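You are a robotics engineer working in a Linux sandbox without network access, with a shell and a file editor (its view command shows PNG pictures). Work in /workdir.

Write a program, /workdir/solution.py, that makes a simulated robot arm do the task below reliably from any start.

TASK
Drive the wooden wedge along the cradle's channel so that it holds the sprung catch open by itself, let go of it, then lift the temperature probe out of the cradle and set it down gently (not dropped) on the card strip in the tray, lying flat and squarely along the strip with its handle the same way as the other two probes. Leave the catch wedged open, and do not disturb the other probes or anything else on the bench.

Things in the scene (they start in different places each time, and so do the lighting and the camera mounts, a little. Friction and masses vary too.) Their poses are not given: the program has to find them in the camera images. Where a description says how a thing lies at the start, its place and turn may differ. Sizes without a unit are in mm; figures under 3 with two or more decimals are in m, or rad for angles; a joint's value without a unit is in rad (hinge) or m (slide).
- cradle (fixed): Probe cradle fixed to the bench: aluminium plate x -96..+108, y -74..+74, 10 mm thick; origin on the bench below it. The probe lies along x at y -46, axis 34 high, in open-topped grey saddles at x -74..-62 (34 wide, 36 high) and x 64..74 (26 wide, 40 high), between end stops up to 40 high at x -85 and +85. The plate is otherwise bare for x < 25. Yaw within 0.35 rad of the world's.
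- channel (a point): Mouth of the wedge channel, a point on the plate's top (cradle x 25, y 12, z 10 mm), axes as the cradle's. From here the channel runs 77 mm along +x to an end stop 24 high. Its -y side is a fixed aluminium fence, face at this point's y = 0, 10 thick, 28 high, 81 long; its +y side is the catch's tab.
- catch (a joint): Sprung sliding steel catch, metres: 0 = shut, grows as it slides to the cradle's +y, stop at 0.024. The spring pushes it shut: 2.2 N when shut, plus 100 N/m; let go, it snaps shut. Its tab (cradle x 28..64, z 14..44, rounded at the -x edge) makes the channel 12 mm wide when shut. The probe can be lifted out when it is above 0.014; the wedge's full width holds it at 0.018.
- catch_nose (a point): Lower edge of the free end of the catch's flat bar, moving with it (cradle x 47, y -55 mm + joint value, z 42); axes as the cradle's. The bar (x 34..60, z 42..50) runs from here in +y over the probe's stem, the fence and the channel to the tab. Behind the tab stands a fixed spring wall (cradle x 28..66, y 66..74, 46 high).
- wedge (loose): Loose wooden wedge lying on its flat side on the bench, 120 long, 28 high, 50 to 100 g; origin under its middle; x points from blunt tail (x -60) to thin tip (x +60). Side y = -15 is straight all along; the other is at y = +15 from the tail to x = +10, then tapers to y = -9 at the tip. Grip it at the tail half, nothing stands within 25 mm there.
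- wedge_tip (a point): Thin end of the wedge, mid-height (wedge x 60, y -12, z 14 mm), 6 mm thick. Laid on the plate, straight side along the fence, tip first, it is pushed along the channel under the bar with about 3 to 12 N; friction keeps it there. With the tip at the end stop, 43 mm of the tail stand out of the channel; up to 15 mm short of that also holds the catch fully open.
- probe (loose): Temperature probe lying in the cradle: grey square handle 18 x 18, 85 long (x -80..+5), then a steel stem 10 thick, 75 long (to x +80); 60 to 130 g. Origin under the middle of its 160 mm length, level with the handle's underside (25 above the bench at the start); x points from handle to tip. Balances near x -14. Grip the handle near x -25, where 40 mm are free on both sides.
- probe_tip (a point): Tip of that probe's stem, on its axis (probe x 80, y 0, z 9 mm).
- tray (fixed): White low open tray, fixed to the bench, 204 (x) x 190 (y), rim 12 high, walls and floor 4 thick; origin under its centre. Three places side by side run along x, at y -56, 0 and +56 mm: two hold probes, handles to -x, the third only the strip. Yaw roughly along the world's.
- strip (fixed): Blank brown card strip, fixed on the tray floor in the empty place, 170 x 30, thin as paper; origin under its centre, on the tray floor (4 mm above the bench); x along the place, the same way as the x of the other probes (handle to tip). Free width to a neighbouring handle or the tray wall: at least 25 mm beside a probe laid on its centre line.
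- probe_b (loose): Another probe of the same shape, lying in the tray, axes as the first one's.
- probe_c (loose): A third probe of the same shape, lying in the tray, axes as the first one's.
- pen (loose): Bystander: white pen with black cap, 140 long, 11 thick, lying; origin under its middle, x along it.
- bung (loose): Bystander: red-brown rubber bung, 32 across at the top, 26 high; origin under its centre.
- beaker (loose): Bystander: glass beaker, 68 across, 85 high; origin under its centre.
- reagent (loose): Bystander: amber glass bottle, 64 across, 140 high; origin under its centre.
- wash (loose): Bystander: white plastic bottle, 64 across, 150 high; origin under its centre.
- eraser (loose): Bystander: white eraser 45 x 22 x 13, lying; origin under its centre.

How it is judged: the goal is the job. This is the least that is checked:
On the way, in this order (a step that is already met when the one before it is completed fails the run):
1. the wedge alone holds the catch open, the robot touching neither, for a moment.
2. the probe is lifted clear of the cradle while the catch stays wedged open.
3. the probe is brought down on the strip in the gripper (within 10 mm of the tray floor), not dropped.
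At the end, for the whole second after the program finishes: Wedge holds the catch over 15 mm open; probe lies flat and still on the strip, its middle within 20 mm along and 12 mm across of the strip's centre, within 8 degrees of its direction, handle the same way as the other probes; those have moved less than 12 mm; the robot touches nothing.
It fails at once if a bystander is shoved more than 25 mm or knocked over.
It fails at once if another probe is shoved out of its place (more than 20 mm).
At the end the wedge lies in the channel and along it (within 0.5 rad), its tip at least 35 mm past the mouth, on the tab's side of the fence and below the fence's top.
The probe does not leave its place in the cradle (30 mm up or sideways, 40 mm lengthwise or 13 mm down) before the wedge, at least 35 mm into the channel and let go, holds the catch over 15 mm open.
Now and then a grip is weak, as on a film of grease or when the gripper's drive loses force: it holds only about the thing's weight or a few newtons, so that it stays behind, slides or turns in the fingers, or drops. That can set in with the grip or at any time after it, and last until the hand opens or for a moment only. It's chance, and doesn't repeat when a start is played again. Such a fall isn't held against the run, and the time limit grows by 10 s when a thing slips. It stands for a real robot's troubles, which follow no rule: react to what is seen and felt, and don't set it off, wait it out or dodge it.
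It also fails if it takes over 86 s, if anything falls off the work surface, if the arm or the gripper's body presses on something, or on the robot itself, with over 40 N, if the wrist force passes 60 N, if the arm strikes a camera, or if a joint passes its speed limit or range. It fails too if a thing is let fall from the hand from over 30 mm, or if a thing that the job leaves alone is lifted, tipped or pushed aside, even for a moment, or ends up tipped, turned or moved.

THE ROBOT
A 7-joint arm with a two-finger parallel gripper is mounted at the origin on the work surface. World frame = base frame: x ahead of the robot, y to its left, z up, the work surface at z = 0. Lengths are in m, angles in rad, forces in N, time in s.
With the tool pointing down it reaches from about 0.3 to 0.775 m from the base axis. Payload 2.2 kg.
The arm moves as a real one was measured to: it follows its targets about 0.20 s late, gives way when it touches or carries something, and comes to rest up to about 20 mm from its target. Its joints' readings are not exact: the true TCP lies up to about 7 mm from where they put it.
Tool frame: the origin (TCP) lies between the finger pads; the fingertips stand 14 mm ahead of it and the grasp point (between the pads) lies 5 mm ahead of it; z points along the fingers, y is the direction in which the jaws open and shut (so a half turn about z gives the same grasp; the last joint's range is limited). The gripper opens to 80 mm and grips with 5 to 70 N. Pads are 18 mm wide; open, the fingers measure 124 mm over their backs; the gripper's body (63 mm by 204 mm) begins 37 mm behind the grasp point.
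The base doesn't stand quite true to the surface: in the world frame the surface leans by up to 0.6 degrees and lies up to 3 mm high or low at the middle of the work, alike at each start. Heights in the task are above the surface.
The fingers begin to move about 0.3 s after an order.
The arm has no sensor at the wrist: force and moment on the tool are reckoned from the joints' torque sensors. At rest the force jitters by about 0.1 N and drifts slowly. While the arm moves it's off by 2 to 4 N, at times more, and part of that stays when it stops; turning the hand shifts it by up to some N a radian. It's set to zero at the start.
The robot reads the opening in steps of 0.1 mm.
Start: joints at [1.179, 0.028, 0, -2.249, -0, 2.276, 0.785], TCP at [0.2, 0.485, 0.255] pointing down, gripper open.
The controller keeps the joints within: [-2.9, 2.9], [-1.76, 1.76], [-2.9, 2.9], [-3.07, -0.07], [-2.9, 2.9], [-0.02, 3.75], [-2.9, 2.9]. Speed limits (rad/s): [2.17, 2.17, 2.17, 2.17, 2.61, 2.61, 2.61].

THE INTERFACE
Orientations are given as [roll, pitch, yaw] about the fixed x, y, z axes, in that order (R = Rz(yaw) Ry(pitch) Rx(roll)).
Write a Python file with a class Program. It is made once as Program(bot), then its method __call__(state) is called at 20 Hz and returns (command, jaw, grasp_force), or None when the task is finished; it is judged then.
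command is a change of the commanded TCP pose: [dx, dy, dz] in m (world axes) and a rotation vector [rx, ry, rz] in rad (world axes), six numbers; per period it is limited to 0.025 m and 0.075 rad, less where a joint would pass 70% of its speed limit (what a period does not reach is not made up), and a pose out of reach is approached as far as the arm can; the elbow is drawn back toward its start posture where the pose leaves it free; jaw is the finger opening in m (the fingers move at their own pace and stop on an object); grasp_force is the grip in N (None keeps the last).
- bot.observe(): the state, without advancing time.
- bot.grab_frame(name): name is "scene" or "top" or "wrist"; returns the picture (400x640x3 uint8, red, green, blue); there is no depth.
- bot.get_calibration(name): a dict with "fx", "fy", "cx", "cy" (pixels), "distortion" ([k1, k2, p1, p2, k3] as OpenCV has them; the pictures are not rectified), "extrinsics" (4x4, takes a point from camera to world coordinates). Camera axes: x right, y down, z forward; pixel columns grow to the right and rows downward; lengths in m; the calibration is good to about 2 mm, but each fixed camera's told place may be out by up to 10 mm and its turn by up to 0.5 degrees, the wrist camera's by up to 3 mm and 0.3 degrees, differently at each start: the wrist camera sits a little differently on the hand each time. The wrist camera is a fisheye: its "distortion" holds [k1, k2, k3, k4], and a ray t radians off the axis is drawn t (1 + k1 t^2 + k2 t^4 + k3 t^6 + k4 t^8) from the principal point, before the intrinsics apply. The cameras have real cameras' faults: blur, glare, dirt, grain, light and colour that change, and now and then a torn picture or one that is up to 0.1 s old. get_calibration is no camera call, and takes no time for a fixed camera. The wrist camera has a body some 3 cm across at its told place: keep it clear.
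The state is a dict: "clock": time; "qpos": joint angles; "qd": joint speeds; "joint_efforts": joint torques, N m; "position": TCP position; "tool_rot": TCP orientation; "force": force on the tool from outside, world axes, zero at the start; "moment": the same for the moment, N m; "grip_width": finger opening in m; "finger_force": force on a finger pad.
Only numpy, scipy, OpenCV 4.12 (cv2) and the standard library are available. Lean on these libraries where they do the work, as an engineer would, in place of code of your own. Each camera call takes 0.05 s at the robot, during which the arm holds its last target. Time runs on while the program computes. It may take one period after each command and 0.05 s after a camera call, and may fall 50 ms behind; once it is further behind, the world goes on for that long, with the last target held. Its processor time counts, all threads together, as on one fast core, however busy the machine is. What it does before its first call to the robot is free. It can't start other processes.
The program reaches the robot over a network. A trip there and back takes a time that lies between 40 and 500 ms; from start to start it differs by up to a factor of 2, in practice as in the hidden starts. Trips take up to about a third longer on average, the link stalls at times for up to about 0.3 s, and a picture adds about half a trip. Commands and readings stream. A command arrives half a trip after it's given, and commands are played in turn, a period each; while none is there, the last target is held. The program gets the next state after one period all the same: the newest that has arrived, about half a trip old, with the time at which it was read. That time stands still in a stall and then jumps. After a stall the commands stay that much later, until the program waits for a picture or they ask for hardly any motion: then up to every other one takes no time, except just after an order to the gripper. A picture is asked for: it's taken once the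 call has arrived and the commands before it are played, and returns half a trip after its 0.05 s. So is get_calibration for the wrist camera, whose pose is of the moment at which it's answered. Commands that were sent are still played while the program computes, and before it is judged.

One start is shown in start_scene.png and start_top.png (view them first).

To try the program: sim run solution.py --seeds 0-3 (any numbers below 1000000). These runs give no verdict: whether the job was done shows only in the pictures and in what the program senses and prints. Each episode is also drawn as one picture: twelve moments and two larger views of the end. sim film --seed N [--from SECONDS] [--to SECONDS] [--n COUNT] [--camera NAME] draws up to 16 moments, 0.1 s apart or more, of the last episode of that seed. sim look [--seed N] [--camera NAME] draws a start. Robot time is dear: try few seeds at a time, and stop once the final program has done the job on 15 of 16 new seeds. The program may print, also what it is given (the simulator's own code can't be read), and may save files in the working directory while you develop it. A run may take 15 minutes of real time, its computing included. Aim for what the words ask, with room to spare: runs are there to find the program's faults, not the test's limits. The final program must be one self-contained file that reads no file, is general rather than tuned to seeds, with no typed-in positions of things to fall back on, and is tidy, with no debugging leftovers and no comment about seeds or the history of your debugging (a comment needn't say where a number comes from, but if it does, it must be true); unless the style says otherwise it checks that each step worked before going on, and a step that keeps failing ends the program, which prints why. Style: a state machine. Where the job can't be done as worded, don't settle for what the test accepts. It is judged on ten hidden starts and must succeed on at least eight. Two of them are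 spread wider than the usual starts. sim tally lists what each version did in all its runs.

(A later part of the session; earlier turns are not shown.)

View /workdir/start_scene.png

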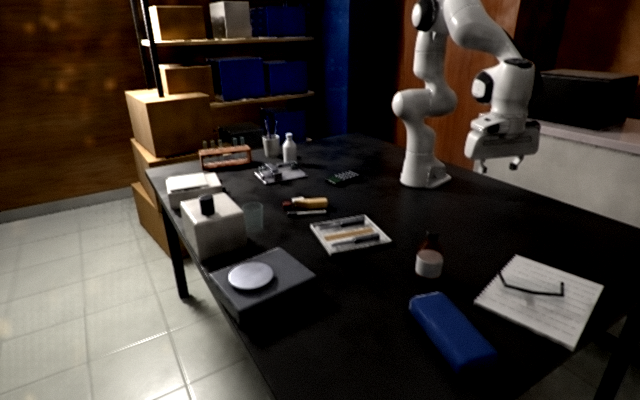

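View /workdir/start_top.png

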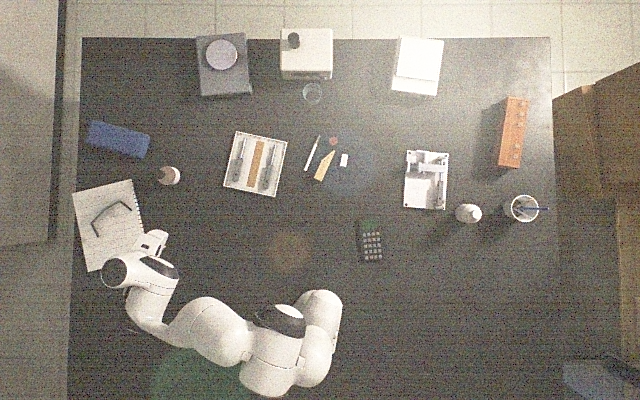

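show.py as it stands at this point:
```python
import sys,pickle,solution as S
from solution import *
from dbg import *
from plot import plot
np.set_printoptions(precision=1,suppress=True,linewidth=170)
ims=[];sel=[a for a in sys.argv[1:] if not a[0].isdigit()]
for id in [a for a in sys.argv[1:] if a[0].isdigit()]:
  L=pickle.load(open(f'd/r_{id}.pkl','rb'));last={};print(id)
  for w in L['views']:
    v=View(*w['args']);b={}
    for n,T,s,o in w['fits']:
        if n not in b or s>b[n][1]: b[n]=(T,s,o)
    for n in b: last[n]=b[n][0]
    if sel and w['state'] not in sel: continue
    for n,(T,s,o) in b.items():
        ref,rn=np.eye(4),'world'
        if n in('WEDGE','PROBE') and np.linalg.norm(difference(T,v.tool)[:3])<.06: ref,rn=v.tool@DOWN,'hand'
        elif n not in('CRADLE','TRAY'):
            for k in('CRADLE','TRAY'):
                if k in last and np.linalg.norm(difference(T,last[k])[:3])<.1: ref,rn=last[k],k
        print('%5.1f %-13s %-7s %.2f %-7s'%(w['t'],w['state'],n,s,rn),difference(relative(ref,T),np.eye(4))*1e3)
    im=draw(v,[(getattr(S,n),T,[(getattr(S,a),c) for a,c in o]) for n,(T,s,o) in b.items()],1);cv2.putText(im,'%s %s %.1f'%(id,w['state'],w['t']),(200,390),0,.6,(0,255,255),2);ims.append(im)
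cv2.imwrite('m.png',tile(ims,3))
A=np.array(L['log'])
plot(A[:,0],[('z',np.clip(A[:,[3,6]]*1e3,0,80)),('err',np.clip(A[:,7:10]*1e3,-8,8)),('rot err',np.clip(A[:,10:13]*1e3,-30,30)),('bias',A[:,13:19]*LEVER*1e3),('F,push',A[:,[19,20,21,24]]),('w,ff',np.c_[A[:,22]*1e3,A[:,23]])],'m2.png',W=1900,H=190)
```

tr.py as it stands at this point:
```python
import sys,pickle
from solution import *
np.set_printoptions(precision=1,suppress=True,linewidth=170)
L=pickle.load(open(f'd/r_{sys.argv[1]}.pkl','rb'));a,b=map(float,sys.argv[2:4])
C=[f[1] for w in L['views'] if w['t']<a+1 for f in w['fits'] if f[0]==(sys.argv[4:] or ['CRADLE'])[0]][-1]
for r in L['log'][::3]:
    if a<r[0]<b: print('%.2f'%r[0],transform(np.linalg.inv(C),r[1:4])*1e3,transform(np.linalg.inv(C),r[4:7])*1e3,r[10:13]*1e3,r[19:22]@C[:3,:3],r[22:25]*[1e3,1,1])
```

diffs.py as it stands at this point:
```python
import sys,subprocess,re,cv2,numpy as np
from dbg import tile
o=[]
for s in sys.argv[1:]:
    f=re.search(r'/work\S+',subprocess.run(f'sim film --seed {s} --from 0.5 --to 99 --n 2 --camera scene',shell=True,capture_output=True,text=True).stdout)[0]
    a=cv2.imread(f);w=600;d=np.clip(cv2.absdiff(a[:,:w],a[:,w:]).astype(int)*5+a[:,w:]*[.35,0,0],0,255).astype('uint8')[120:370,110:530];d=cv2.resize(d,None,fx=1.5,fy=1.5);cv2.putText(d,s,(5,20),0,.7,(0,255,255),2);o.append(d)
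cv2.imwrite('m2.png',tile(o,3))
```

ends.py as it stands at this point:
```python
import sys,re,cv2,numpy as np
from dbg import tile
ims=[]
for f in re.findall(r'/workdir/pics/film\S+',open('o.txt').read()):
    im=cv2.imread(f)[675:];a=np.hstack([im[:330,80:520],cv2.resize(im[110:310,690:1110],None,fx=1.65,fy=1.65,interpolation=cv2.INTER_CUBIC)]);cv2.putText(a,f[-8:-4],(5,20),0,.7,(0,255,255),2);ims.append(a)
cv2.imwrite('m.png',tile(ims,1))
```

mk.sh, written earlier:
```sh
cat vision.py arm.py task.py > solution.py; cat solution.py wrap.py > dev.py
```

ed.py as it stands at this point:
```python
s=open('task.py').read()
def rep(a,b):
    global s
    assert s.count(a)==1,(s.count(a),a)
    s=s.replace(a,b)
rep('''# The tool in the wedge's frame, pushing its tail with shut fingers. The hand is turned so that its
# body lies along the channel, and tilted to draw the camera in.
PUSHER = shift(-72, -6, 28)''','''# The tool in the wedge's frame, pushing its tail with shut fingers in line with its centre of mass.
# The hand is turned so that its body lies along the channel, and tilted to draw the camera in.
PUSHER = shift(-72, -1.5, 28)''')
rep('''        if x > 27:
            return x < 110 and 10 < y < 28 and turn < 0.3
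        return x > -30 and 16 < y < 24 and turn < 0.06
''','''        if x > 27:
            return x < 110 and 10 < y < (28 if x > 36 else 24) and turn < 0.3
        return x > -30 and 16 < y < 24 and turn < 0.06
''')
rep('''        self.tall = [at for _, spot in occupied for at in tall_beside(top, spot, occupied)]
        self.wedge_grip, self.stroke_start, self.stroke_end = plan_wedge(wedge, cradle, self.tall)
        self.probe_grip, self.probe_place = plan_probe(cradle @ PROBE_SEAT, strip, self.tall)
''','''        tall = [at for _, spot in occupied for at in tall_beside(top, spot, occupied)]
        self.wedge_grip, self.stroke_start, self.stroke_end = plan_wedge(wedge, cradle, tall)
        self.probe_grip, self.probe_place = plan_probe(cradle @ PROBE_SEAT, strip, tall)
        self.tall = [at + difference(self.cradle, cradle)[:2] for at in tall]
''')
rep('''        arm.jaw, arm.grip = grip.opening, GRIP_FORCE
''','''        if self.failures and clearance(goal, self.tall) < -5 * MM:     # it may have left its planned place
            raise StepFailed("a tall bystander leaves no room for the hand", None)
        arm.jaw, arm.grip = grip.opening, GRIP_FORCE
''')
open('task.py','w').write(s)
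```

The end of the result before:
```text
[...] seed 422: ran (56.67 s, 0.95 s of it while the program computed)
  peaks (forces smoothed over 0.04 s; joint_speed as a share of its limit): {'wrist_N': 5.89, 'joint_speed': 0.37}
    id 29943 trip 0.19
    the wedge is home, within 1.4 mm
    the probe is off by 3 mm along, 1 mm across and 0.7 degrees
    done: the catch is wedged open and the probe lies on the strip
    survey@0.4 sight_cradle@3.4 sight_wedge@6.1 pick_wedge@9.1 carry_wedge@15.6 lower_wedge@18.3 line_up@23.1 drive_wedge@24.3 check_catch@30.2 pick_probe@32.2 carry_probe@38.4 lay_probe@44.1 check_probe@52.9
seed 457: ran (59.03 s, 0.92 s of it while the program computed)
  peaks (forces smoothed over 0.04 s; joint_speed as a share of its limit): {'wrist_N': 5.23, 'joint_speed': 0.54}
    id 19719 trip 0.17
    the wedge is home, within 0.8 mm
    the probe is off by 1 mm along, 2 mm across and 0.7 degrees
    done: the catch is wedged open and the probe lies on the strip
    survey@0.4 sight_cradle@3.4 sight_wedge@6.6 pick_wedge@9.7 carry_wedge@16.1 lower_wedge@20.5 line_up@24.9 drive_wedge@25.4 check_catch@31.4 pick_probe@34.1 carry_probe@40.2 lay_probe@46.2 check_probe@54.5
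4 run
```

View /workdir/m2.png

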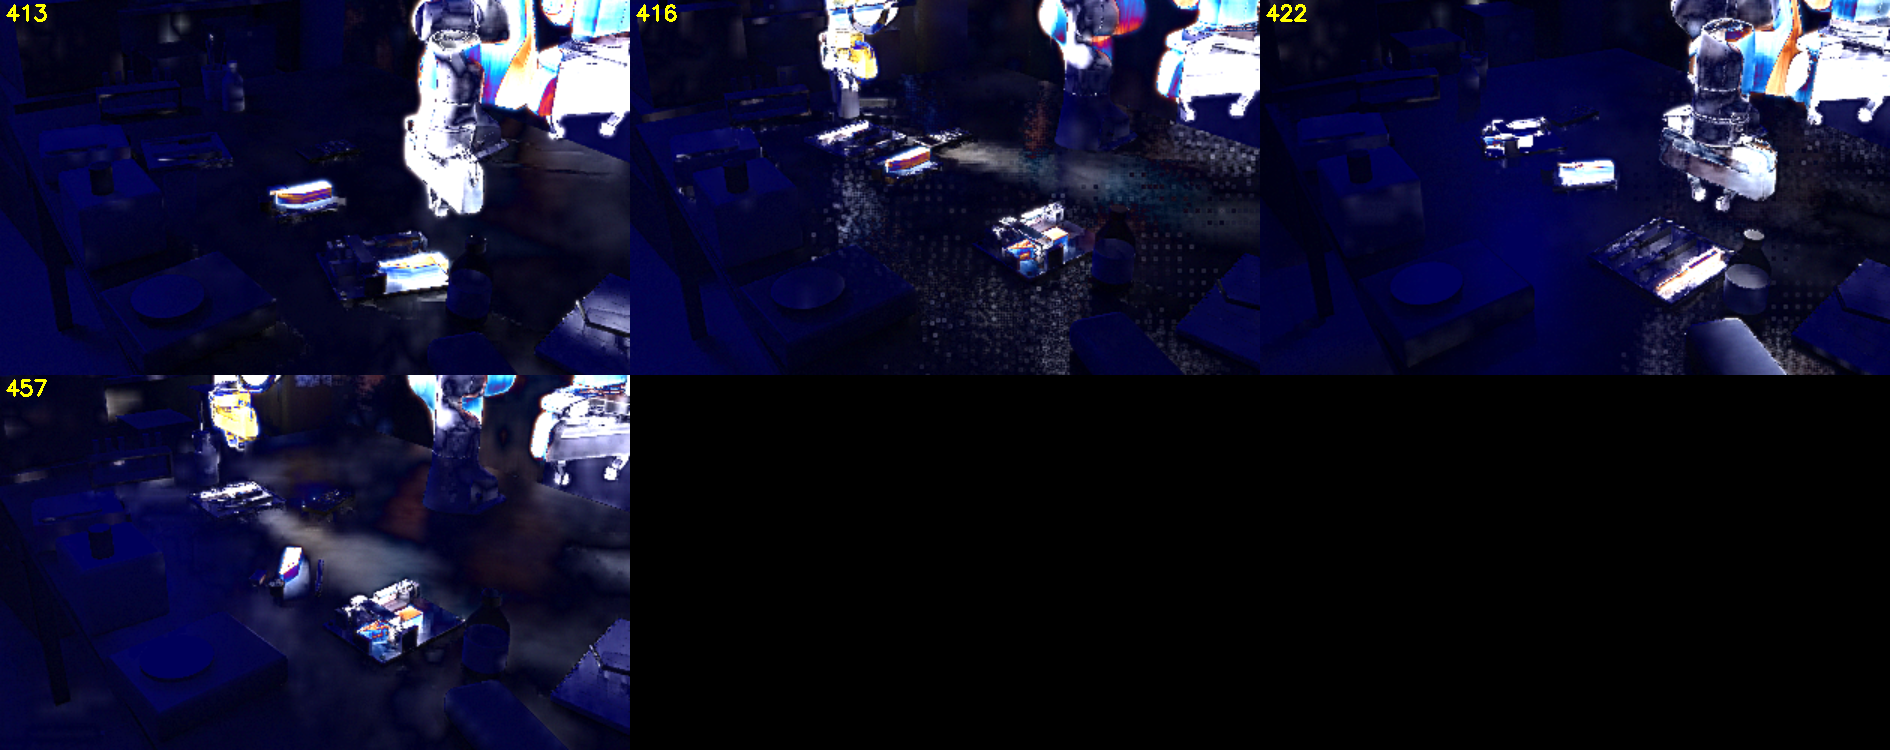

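```bash
cd /workdir && python3 show.py 06815 86257 sight_wedge; python3 tr.py 06815 38 43 | awk 'NR%2'
```

```text
06815
 10.1 sight_wedge   WEDGE   1.00 world   [502.1  60.7   0.7   0.   -0.  -94.3]
 33.4 sight_wedge   WEDGE   0.99 CRADLE  [-74.5  33.2   9.4   0.6   3.4 -30.9]
 47.7 sight_wedge   WEDGE   0.99 CRADLE  [-28.1  37.   10.6   0.7   3.5  67.1]
86257
 10.7 sight_wedge   WEDGE   1.00 world   [ 468.2 -119.1    3.8   -0.     0.   234.1]
 33.7 sight_wedge   WEDGE   0.98 CRADLE  [-23.2  28.6  11.8   1.1   4.1 -24.8]
38.13 [-158.3   32.8   53.4] [-158.4   33.5   38.6] [ 3.7  6.3 -7.2] [-0.2 -1.3 -1.4] [0.4 0.  0. ]
38.42 [-159.    32.3   40.1] [-158.4   33.5   38.6] [ 2.8  0.3 -1.7] [-1.5 -1.2 -1.2] [0.4 0.  0. ]
38.73 [-157.7   34.7   40.2] [-158.4   33.5   38.6] [-0.3  1.8 -0.6] [-0.1 -1.6 -1.1] [0.4 0.  0. ]
39.02 [-157.4   35.    40.5] [-158.4   33.5   38.6] [-2.3  4.   0. ] [ 0.6 -1.9 -0.2] [0.4 0.  0. ]
39.33 [-157.8   34.6   39.6] [-158.4   33.5   38.6] [-2.1  3.7 -0.2] [-1.3 -1.6 -0.5] [0.4 0.  0. ]
39.62 [-157.9   34.4   39.5] [-155.8   33.4   38.6] [-1.3  3.1 -0.9] [-1.4 -1.8 -1.1] [0.4 0.  0. ]
39.92 [-157.3   33.6   38.7] [-151.7   33.1   38.6] [ 2.1 -0.7 -0.2] [-0.5 -1.7 -2. ] [0.4 0.  0. ]
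40.23 [-153.3   32.8   38.4] [-146.6   32.8   38.6] [ 3.7 -1.2  2.5] [ 0.3 -1.5  0.4] [0.4 0.1 0. ]
40.53 [-148.3   32.3   38.3] [-140.7   32.5   38.6] [ 5.3  2.3 -2.5] [-2.2  0.6 -0.1] [0.4 0.1 0. ]
40.83 [-142.6   31.9   38.3] [-134.3   32.1   38.6] [3.7 1.  1.7] [-3.  -1.4 -0.5] [0.4 0.1 0. ]
41.12 [-136.2   31.5   38.3] [-127.2   31.7   38.6] [ 2.  -0.1  2.8] [-1.5  0.1 -0.2] [0.4 0.1 0. ]
41.41 [-129.9   31.4   38.3] [-119.7   31.2   38.6] [ 2.5  2.3 -3.9] [-1.5 -1.4  0.3] [0.4 0.1 0. ]
41.73 [-122.2   31.    38.3] [-111.8   30.7   38.6] [-0.  -1.2  2.5] [-0.8  1.1 -0.9] [0.4 0.1 0.1]
42.03 [-114.1   30.6   38.3] [-103.5   30.2   38.6] [-0.5 -1.2  2.1] [-0.5  1.3 -0.5] [0.4 0.1 0.1]
42.33 [-108.2   30.6   38.4] [-94.7  29.7  38.6] [-0.4 -3.3 -1.6] [-3.9 -1.4 -1.7] [0.4 0.9 0.1]
42.62 [-107.8   31.3   38.4] [-85.7  29.2  38.6] [ -0.2 -10.7  -7.3] [-6.7 -2.   0.5] [0.4 3.2 0.7]
42.92 [-107.4   31.6   38.4] [-107.4   28.7   38.6] [  4.  -15.5 -13.7] [-11.8  -1.8   0.9] [0.4 5.5 1.5]
```

```bash
cd /workdir && cat > ed.py <<'E'
s=open('task.py').read()
def rep(a,b):
    global s
    assert s.count(a)==1,(s.count(a),a)
    s=s.replace(a,b)
rep('''# The hand is turned so that its body lies along the channel, and tilted to draw the camera in.
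PUSHER = shift(-72, -1.5, 28) @ pose(pitch=-0.35, yaw=np.pi / 2)''','''# The hand's body lies along the channel, tilted to draw the camera in; a little less than a quarter
# turn sets the finger's sloping back square to the tail.
PUSHER = shift(-72, -1.5, 28) @ pose(pitch=-0.35, yaw=np.pi / 2 - 0.09)''')
open('task.py','w').write(s)
E
python3 ed.py && sh mk.sh && sim run dev.py --seeds 413,420 | tee o.txt | grep -v -e printed -e drawn; python3 diffs.py 413 420; cp m2.png m3.png; python3 show.py 06815 sight_wedge check_catch
```

View /workdir/m3.png

```text
seed 413: ran (80.85 s, 1.16 s of it while the program computed)
  peaks (forces smoothed over 0.04 s; joint_speed as a share of its limit): {'wrist_N': 5.22, 'joint_speed': 0.69}
    id 06815 trip 0.17
    the wedge is home, within 1.2 mm
    pick_probe: the probe stayed behind; going back to sight_probe
    the probe is off by 1 mm along, 2 mm across and 2.5 degrees
    done: the catch is wedged open and the probe lies on the strip
    survey@0.4 sight_cradle@3.3 sight_wedge@6.4 pick_wedge@10.1 carry_wedge@16.3 lower_wedge@22.4 line_up@27.1 drive_wedge@28.3 sight_wedge@30.4 push_wedge@33.2 check_catch@45.9 pick_probe@48.9 sight_probe@56.2 pick_probe@58.2 carry_probe@64.4 lay_probe@70.2 check_probe@77.6
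seed 420: ran (71.98 s, 1.45 s of it while the program computed)
  peaks (forces smoothed over 0.04 s; joint_speed as a share of its limit): {'wrist_N': 6.13, 'joint_speed': 0.62}
    id 39322 trip 0.16
    the wedge is home, within 0.6 mm
    the probe is off by 0 mm along, 2 mm across and 0.8 degrees
    done: the catch is wedged open and the probe lies on the strip
    survey@0.4 sight_cradle@3.3 sight_wedge@6.7 pick_wedge@10.3 carry_wedge@17.0 lower_wedge@21.8 line_up@27.2 drive_wedge@28.6 sight_wedge@32.2 push_wedge@35.6 check_catch@46.3 pick_probe@49.6 carry_probe@55.0 lay_probe@60.8 check_probe@68.2
2 run
06815
 10.1 sight_wedge   WEDGE   1.00 world   [501.4  60.6   0.5   0.    0.  -93.6]
 33.2 sight_wedge   WEDGE   0.99 CRADLE  [-72.6  33.    9.7   0.4   3.4 -33.5]
 48.9 check_catch   CRADLE  0.86 world   [ 522.3  370.6    0.3   -1.3   -4.1 -317. ]
 48.9 check_catch   WEDGE   0.99 CRADLE  [41.2 27.8  9.3  0.7  4.2 14.2]
```

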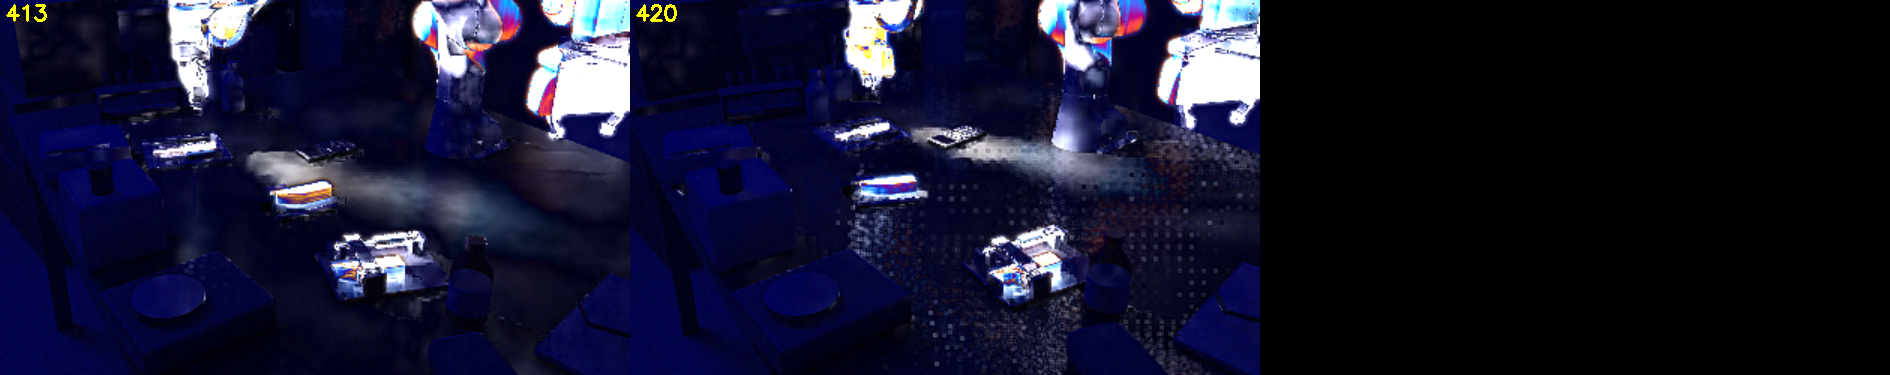

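```bash
cd /workdir && sh mk.sh && awk 'length>112{print FILENAME":"NR": "length}' solution.py; grep -n -i -e seed -e debug -e 'open(' -e imwrite -e pickle -e print solution.py; python3 - <<'E'
import re,ast,collections
s=open('solution.py').read();c=collections.Counter(re.findall(r'[A-Za-z_]\w*',s));t=ast.parse(s)
n={x.id for x in ast.walk(t) if isinstance(x,ast.Name) and isinstance(x.ctx,ast.Store)}|{x.name for x in ast.walk(t) if isinstance(x,(ast.FunctionDef,ast.ClassDef))}|{x.attr for x in ast.walk(t) if isinstance(x,ast.Attribute) and isinstance(x.ctx,ast.Store)}
print('used once:',[k for k in n if c[k]==1])
E
md5sum solution.py; sim run solution.py --seeds 500-503 | tee o.txt | grep -v -e drawn -e printed; python3 ends.py; python3 diffs.py 500 501 502 503
```

View /workdir/m.png

View /workdir/m2.png

```text
637:            print("giving up: the hand presses too hard on something")
650:                    print(f"giving up in {state.__name__}: {failure}")
652:                print(f"{state.__name__}: {failure}; going back to {failure.resume.__name__}")
654:        print("done: the catch is wedged open and the probe lies on the strip")
1021:        print(f"the wedge is home, within {abs(short) / MM:.1f} mm")
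1126:        print(f"the probe is off by {along:.0f} mm along, {across:.0f} mm across and {turn:.1f} degrees")
used once: ['__call__']
96368ab94c82d32516b8d2d868a6ef05  solution.py
seed 500: ran (55.93 s, 1.07 s of it while the program computed)
  peaks (forces smoothed over 0.04 s; joint_speed as a share of its limit): {'wrist_N': 5.44, 'joint_speed': 0.46}
    the wedge is home, within 0.3 mm
    the probe is off by 5 mm along, 4 mm across and 4.3 degrees
    done: the catch is wedged open and the probe lies on the strip
seed 501: ran (59.03 s, 0.95 s of it while the program computed)
  peaks (forces smoothed over 0.04 s; joint_speed as a share of its limit): {'wrist_N': 6.29, 'joint_speed': 0.36}
    the wedge is home, within 0.4 mm
    the probe is off by 1 mm along, 0 mm across and 1.4 degrees
    done: the catch is wedged open and the probe lies on the strip
seed 502: ran (62.38 s, 0.88 s of it while the program computed)
  peaks (forces smoothed over 0.04 s; joint_speed as a share of its limit): {'wrist_N': 7.78, 'joint_speed': 0.7}
    the wedge is home, within 1.7 mm
    the probe is off by 3 mm along, 1 mm across and 0.1 degrees
    done: the catch is wedged open and the probe lies on the strip
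seed 503: ran (56.0 s, 1.0 s of it while the program computed)
  peaks (forces smoothed over 0.04 s; joint_speed as a share of its limit): {'wrist_N': 5.93, 'joint_speed': 0.35}
    the wedge is home, within 0.8 mm
    the probe is off by 4 mm along, 2 mm across and 0.3 degrees
    done: the catch is wedged open and the probe lies on the strip
4 run
```

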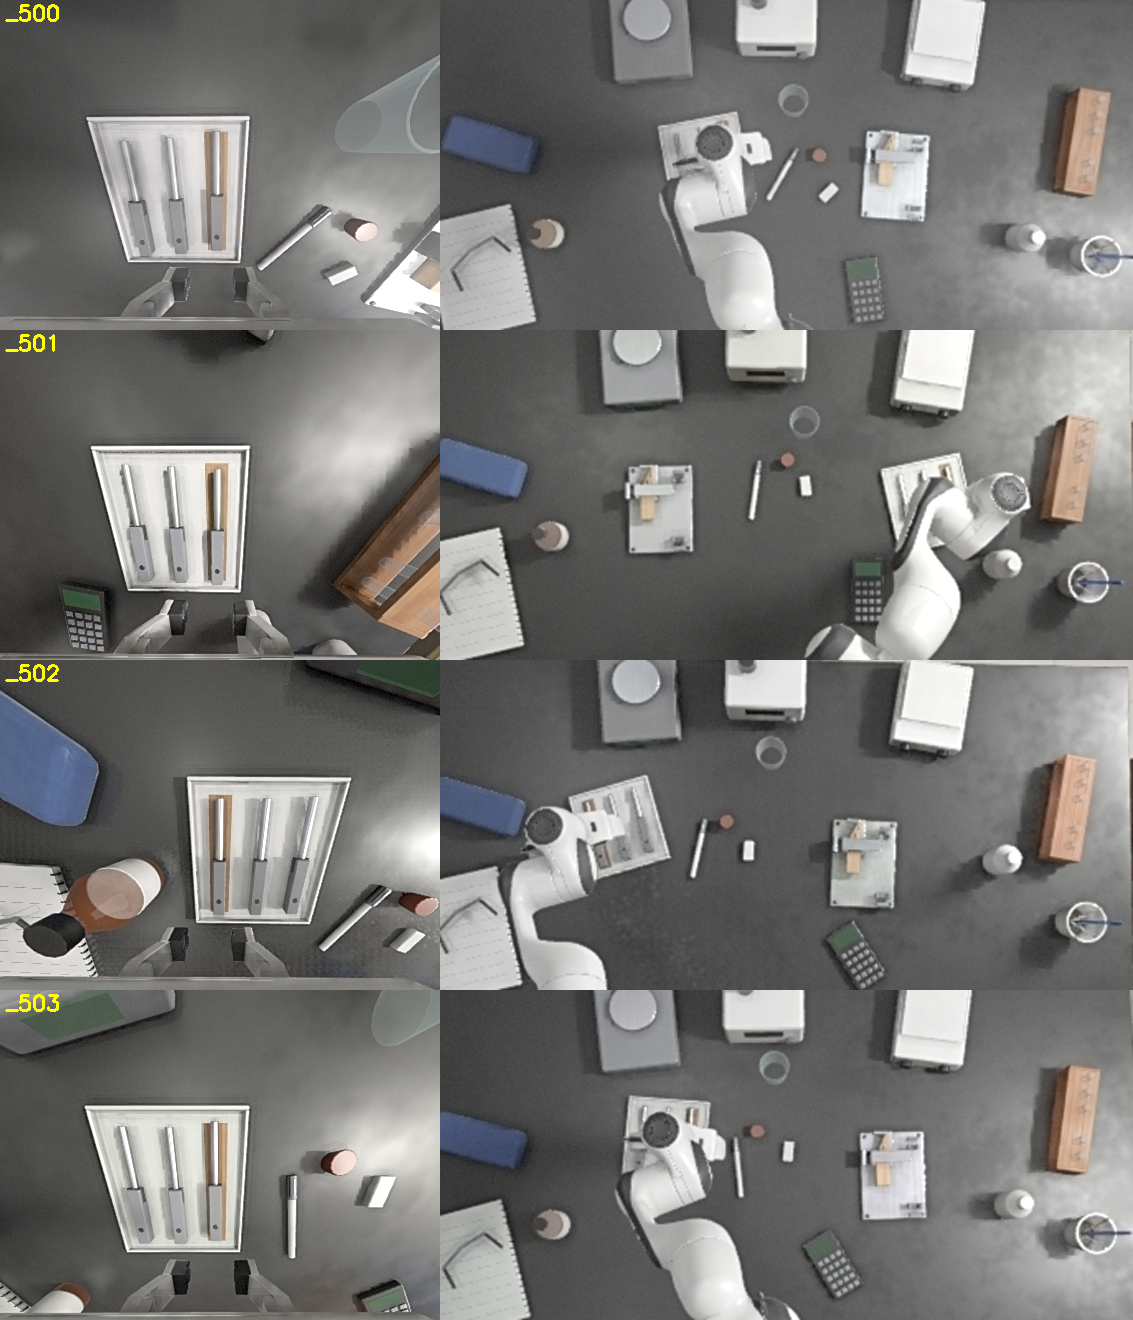

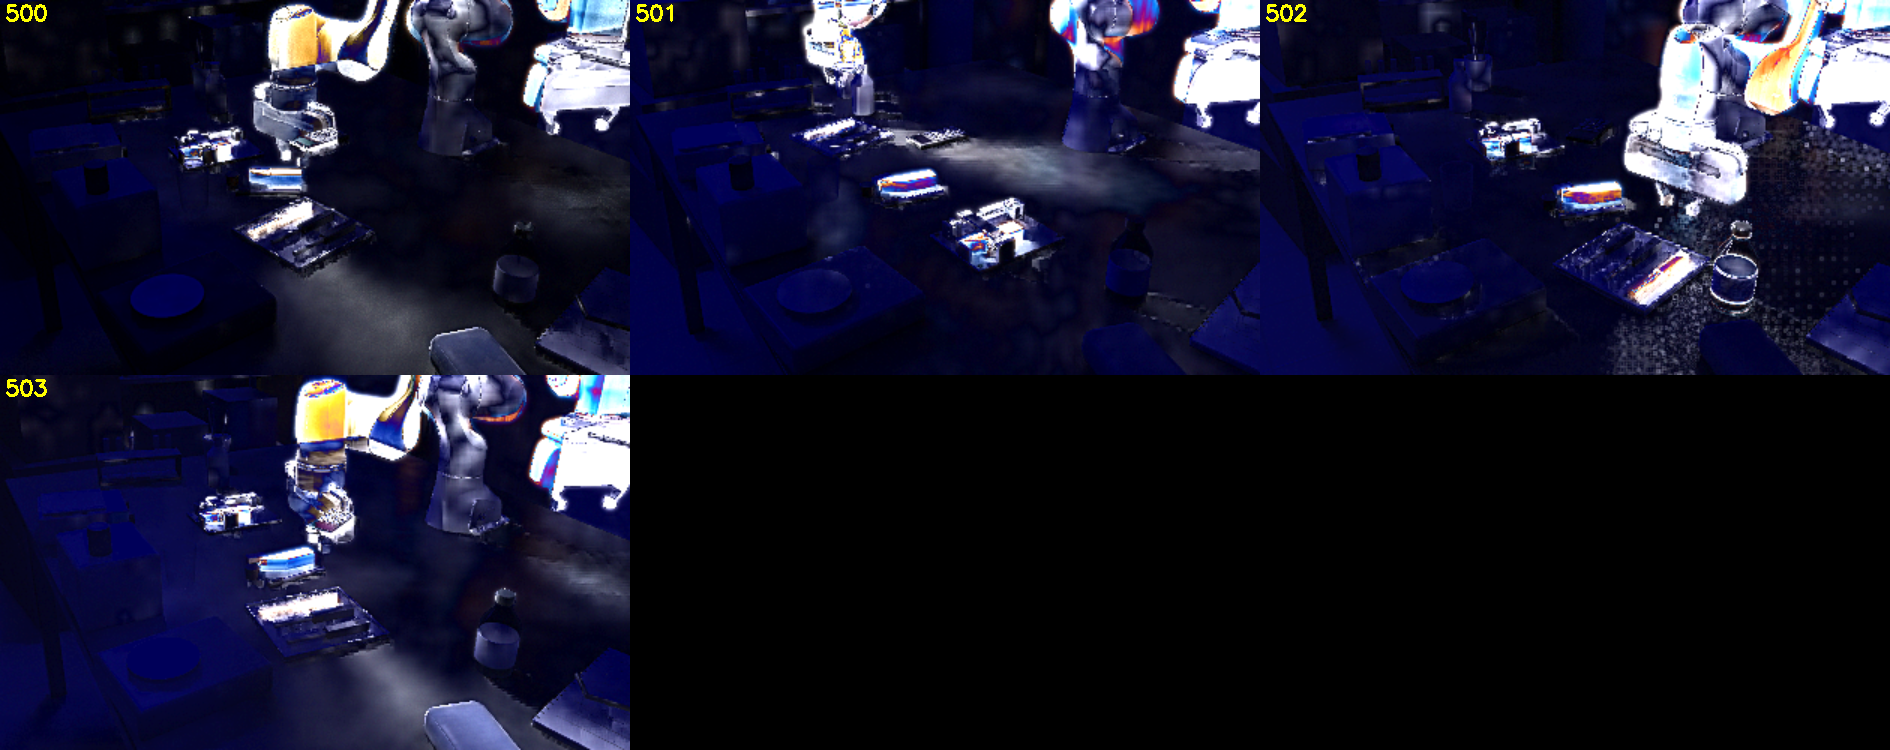

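```bash
cd /workdir && sim film --seed 502 --from 46 --to 62 --n 16; sim run dev.py --seeds 502 | tee o.txt | grep -v -e drawn -e printed; python3 diffs.py 502; cp m2.png m3.png; ID=$(grep -o 'id [0-9]*' o.txt | head -1| cut -c4-); python3 show.py $ID carry_probe lay_probe check_probe; python3 tr.py $ID 47 63 TRAY | awk 'NR%2'; cp $(ls -t pics/part_*_502.png | head -1) f.png
```

View /workdir/f.png

View /workdir/m.png

View /workdir/m3.png

```text
picture: /workdir/pics/part_30_502.png
seed 502: ran (63.1 s, 0.97 s of it while the program computed)
  peaks (forces smoothed over 0.04 s; joint_speed as a share of its limit): {'wrist_N': 6.74, 'joint_speed': 0.7}
    id 00276 trip 0.18
    the wedge is home, within 0.5 mm
    the probe is off by 3 mm along, 1 mm across and 0.2 degrees
    done: the catch is wedged open and the probe lies on the strip
    survey@0.4 sight_cradle@3.5 sight_wedge@6.4 pick_wedge@10.0 carry_wedge@16.5 lower_wedge@19.5 line_up@25.1 drive_wedge@26.5 check_catch@32.4 pick_probe@34.0 carry_probe@42.1 lay_probe@50.0 check_probe@58.5
1 run
00276
 50.0 carry_probe   TRAY    1.00 world   [567.5 372.1   4.6  -0.8  -2.  283.6]
 50.0 carry_probe   STRIP   0.98 TRAY    [ 0.  56.4  4.  -0.  -0.   2.7]
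 53.9 lay_probe     STRIP   0.99 TRAY    [ 0.5 57.3  4.   1.1  1.9  3.9]
 61.7 check_probe   TRAY    0.99 world   [570.3 366.8   5.7  -1.8  -3.1 284.9]
 61.7 check_probe   PROBE   0.85 TRAY    [-2.7 56.5  6.4  0.1  0.1 -4.3]
47.14 [-92.5 -84.2 159.5] [-49.8  13.8 164. ] [ 49.4 -15.8  58.7] [ 0.4  0.  -2.1] [17.5 64.9  0. ]
47.42 [-91.1 -81.2 160.6] [-90.9 -80.7 160.6] [ 0. -0.  0.] [-0.2 -0.9 -1.6] [17.5 64.9  0. ]
47.57 [-90.4 -80.2 160.5] [-80.8 -57.5 161.5] [-5.8  1.9 -6.9] [ 1.5  0.1 -2.6] [17.5 64.9  0. ]
48.02 [-87.3 -80.5 160.3] [-62.9 -16.4 162.9] [-22.7   9.8 -23.1] [-0.1  2.3 -0.3] [17.5 64.9  0. ]
48.31 [-80.8 -62.8 165.9] [-50.7  11.7 163.9] [-35.4  15.  -19.1] [-0.6 -0.5 -1.6] [17.5 64.9  0. ]
48.63 [-63.3 -21.4 169. ] [-49.8  13.8 164. ] [-42.6  24.2 -21.1] [-1.4  1.  -0.4] [17.5 64.9  0. ]
48.92 [-50.3   7.9 168.3] [-49.8  13.8 164. ] [-45.1  24.4 -18.4] [ 0.1  0.1 -1.2] [17.5 64.9  0. ]
49.23 [-46.3  13.3 166.1] [-49.8  13.8 164. ] [-39.8  23.4 -23.6] [ 1.1 -0.1 -0.9] [17.5 64.9  0. ]
50.11 [-48.7  15.3 164. ] [-50.7  17.5 162.9] [-7.6  2.  -7.2] [ 0.6  1.6 -2.5] [17.5 64.9  0. ]
50.40 [-48.6  15.  163.6] [-59.2  55.4 152.1] [-6.   1.7 -5.4] [-0.5 -0.5 -2.6] [17.5 64.9  0. ]
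50.71 [-56.   38.7 158.4] [-62.4  69.3 148.2] [-8.2 -5.1 -4.8] [-0.1  1.3 -1. ] [17.5 64.9  0. ]
51.01 [-64.5  72.  148.1] [-62.4  69.3 148.2] [  1.2  -0.3 -26.8] [-0.7  0.6 -1.8] [17.5 64.9  0. ]
51.31 [-61.3  69.2 147.8] [-62.4  69.3 148.2] [ 0.6  3.3 -9. ] [ 0.3 -0.3 -1.8] [17.5 64.9  0. ]
51.61 [-61.   68.6 148.5] [-62.4  69.3 142.7] [-3.7  1.9  4.8] [-0.1  0.2 -2. ] [17.5 64.9  0. ]
51.89 [-61.9  68.9 147.2] [-62.4  69.4 117.9] [-4.7  0.4  7.1] [ 0.7  0.7 -1.6] [17.5 64.9  0. ]
52.07 [-63.4  69.1 140.9] [-62.4  69.4  87. ] [-4.  -0.2  5.9] [-1.   0.7  0.4] [17.5 64.9  0. ]
52.50 [-64.3  68.  110.5] [-62.5  69.4  68. ] [3.8 1.6 5. ] [-0.3  1.6 -0.6] [17.5 64.9  0. ]
52.80 [-65.2  69.5  89.7] [-62.5  69.4  66.6] [-0.9 -0.6  1.9] [-0.   0.5 -1.6] [17.5 64.9  0. ]
53.09 [-64.7  67.8  67.9] [-62.5  69.4  66.6] [ 3.6 -1.1  2.7] [-0.2 -0.4 -1.8] [17.5 64.9  0. ]
53.41 [-62.1  70.7  66.9] [-62.4  69.5  65.8] [0.1 0.4 0.2] [ 0.5 -0.9 -1.1] [17.5 64.9  0. ]
54.18 [-62.1  70.7  66.7] [-61.2  69.9  41.3] [-0.8 -0.1  0.5] [ 0.7  0.4 -1.3] [17.5 64.9  0. ]
54.50 [-63.1  69.7  52.5] [-60.8  70.   34.8] [-9.2 -3.1  7.9] [ 1.9  0.7 -0.3] [17.5 64.9  0. ]
54.78 [-61.7  67.8  34.2] [-60.8  70.   34.8] [ 0.  -2.3  6.8] [ 0.7  0.2 -2.3] [17.5 64.9  0. ]
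55.09 [-60.   69.5  34.3] [-60.8  70.1  33. ] [-0.6  0.3  2.7] [-1.2 -0.9 -1.6] [17.5 64.9  0. ]
55.38 [-59.9  70.1  34.2] [-60.8  70.1  29.4] [-2.2  1.6  1.2] [-0.3 -1.7 -2.7] [18. 10.  0.]
55.68 [-59.1  69.9  31.3] [-60.8  70.1  25.8] [  2.6   4.7 -13.3] [-0.1  1.6 -1.6] [18. 10.  0.]
55.99 [-59.4  70.9  27.3] [-60.8  70.1  22.2] [-2.4  3.6 -0.6] [-0.1  0.1 -0.9] [18. 10.  0.]
56.29 [-59.1  72.3  24.8] [-60.8  70.1  18.6] [-4.9  4.8  2.3] [0.  0.3 1.8] [18.   7.9  0. ]
56.58 [-57.8  71.9  24.1] [-60.8  70.1  24.1] [-4.5  7.9 -2. ] [0.4 1.  3.3] [18.  8.  0.]
56.86 [-57.5  71.9  23.9] [-60.8  70.1  24.1] [-9.  12.2 -2.9] [0.6 1.1 2. ] [18.   7.4  0. ]
57.17 [-58.8  71.   24.5] [-60.8  70.1  24.1] [-2.7 -1.2 -0.6] [ 2.5  2.2 -0.5] [18.   7.9  0. ]
57.49 [-58.9  71.   24.3] [-60.8  70.1  24.1] [ 0.6 -3.2  0.2] [ 2.8  1.  -1.5] [32.5  0.   0. ]
57.80 [-59.4  70.5  24.1] [-60.8  70.1  25.8] [ 0.3  1.  -0.3] [2.9 0.8 0.3] [34.   0.2  0. ]
58.10 [-59.5  70.9  24.4] [-60.8  70.   46.6] [ 0.8  2.4 -0.1] [ 1.6 -0.4  0.3] [34.  0.  0.]
58.38 [-58.2  70.9  34.1] [-60.8  70.   67.4] [0.5 1.2 0. ] [-0.  -0.8  0.6] [34.  0.  0.]
58.69 [-56.3  70.9  60.6] [-60.8  70.   76.7] [-2.1  1.4  5.4] [-0.7  1.7 -0.2] [34.  0.  0.]
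58.98 [-59.   71.1  72.2] [-60.7  70.  108.6] [-3.7 -0.5  5.6] [ 0.1  1.7 -1.3] [34.  0.  0.]
59.27 [-57.4  70.   89.9] [-60.7  69.9 140.6] [-0.6  1.4 10.1] [-1.  -0.5 -1. ] [34.  0.  0.]
59.59 [-55.8  70.6 130.5] [-60.1  69.9 148. ] [ 3.1 12.9  6.2] [0.2 0.7 1.1] [34.  0.  0.]
59.89 [-58.7  70.4 151.1] [-52.5  70.  145.7] [-4.9 21.9  6.7] [ 1.8 -0.8  1.3] [34.  0.  0.]
60.19 [-62.8  65.9 146.5] [-42.5  70.2 142.7] [ 17.5 -16.   14.9] [-0.5 -0.4 -1.1] [34.  0.  0.]
60.48 [-57.9  64.8 151.7] [-39.   70.3 141.7] [ 13.  -37.2  24.2] [ 2.1 -0.6 -0.6] [34.  0.  0.]
60.78 [-45.7  64.  146.4] [-39.   70.3 141.7] [ 10.9 -18.5  27.7] [ 2.  -0.1 -0.8] [34.  0.  0.]
61.08 [-40.9  66.9 141.5] [-39.   70.3 141.7] [ 6.9 -4.5 19.5] [ 1.4 -0.1  0.1] [34.  0.  0.]
```

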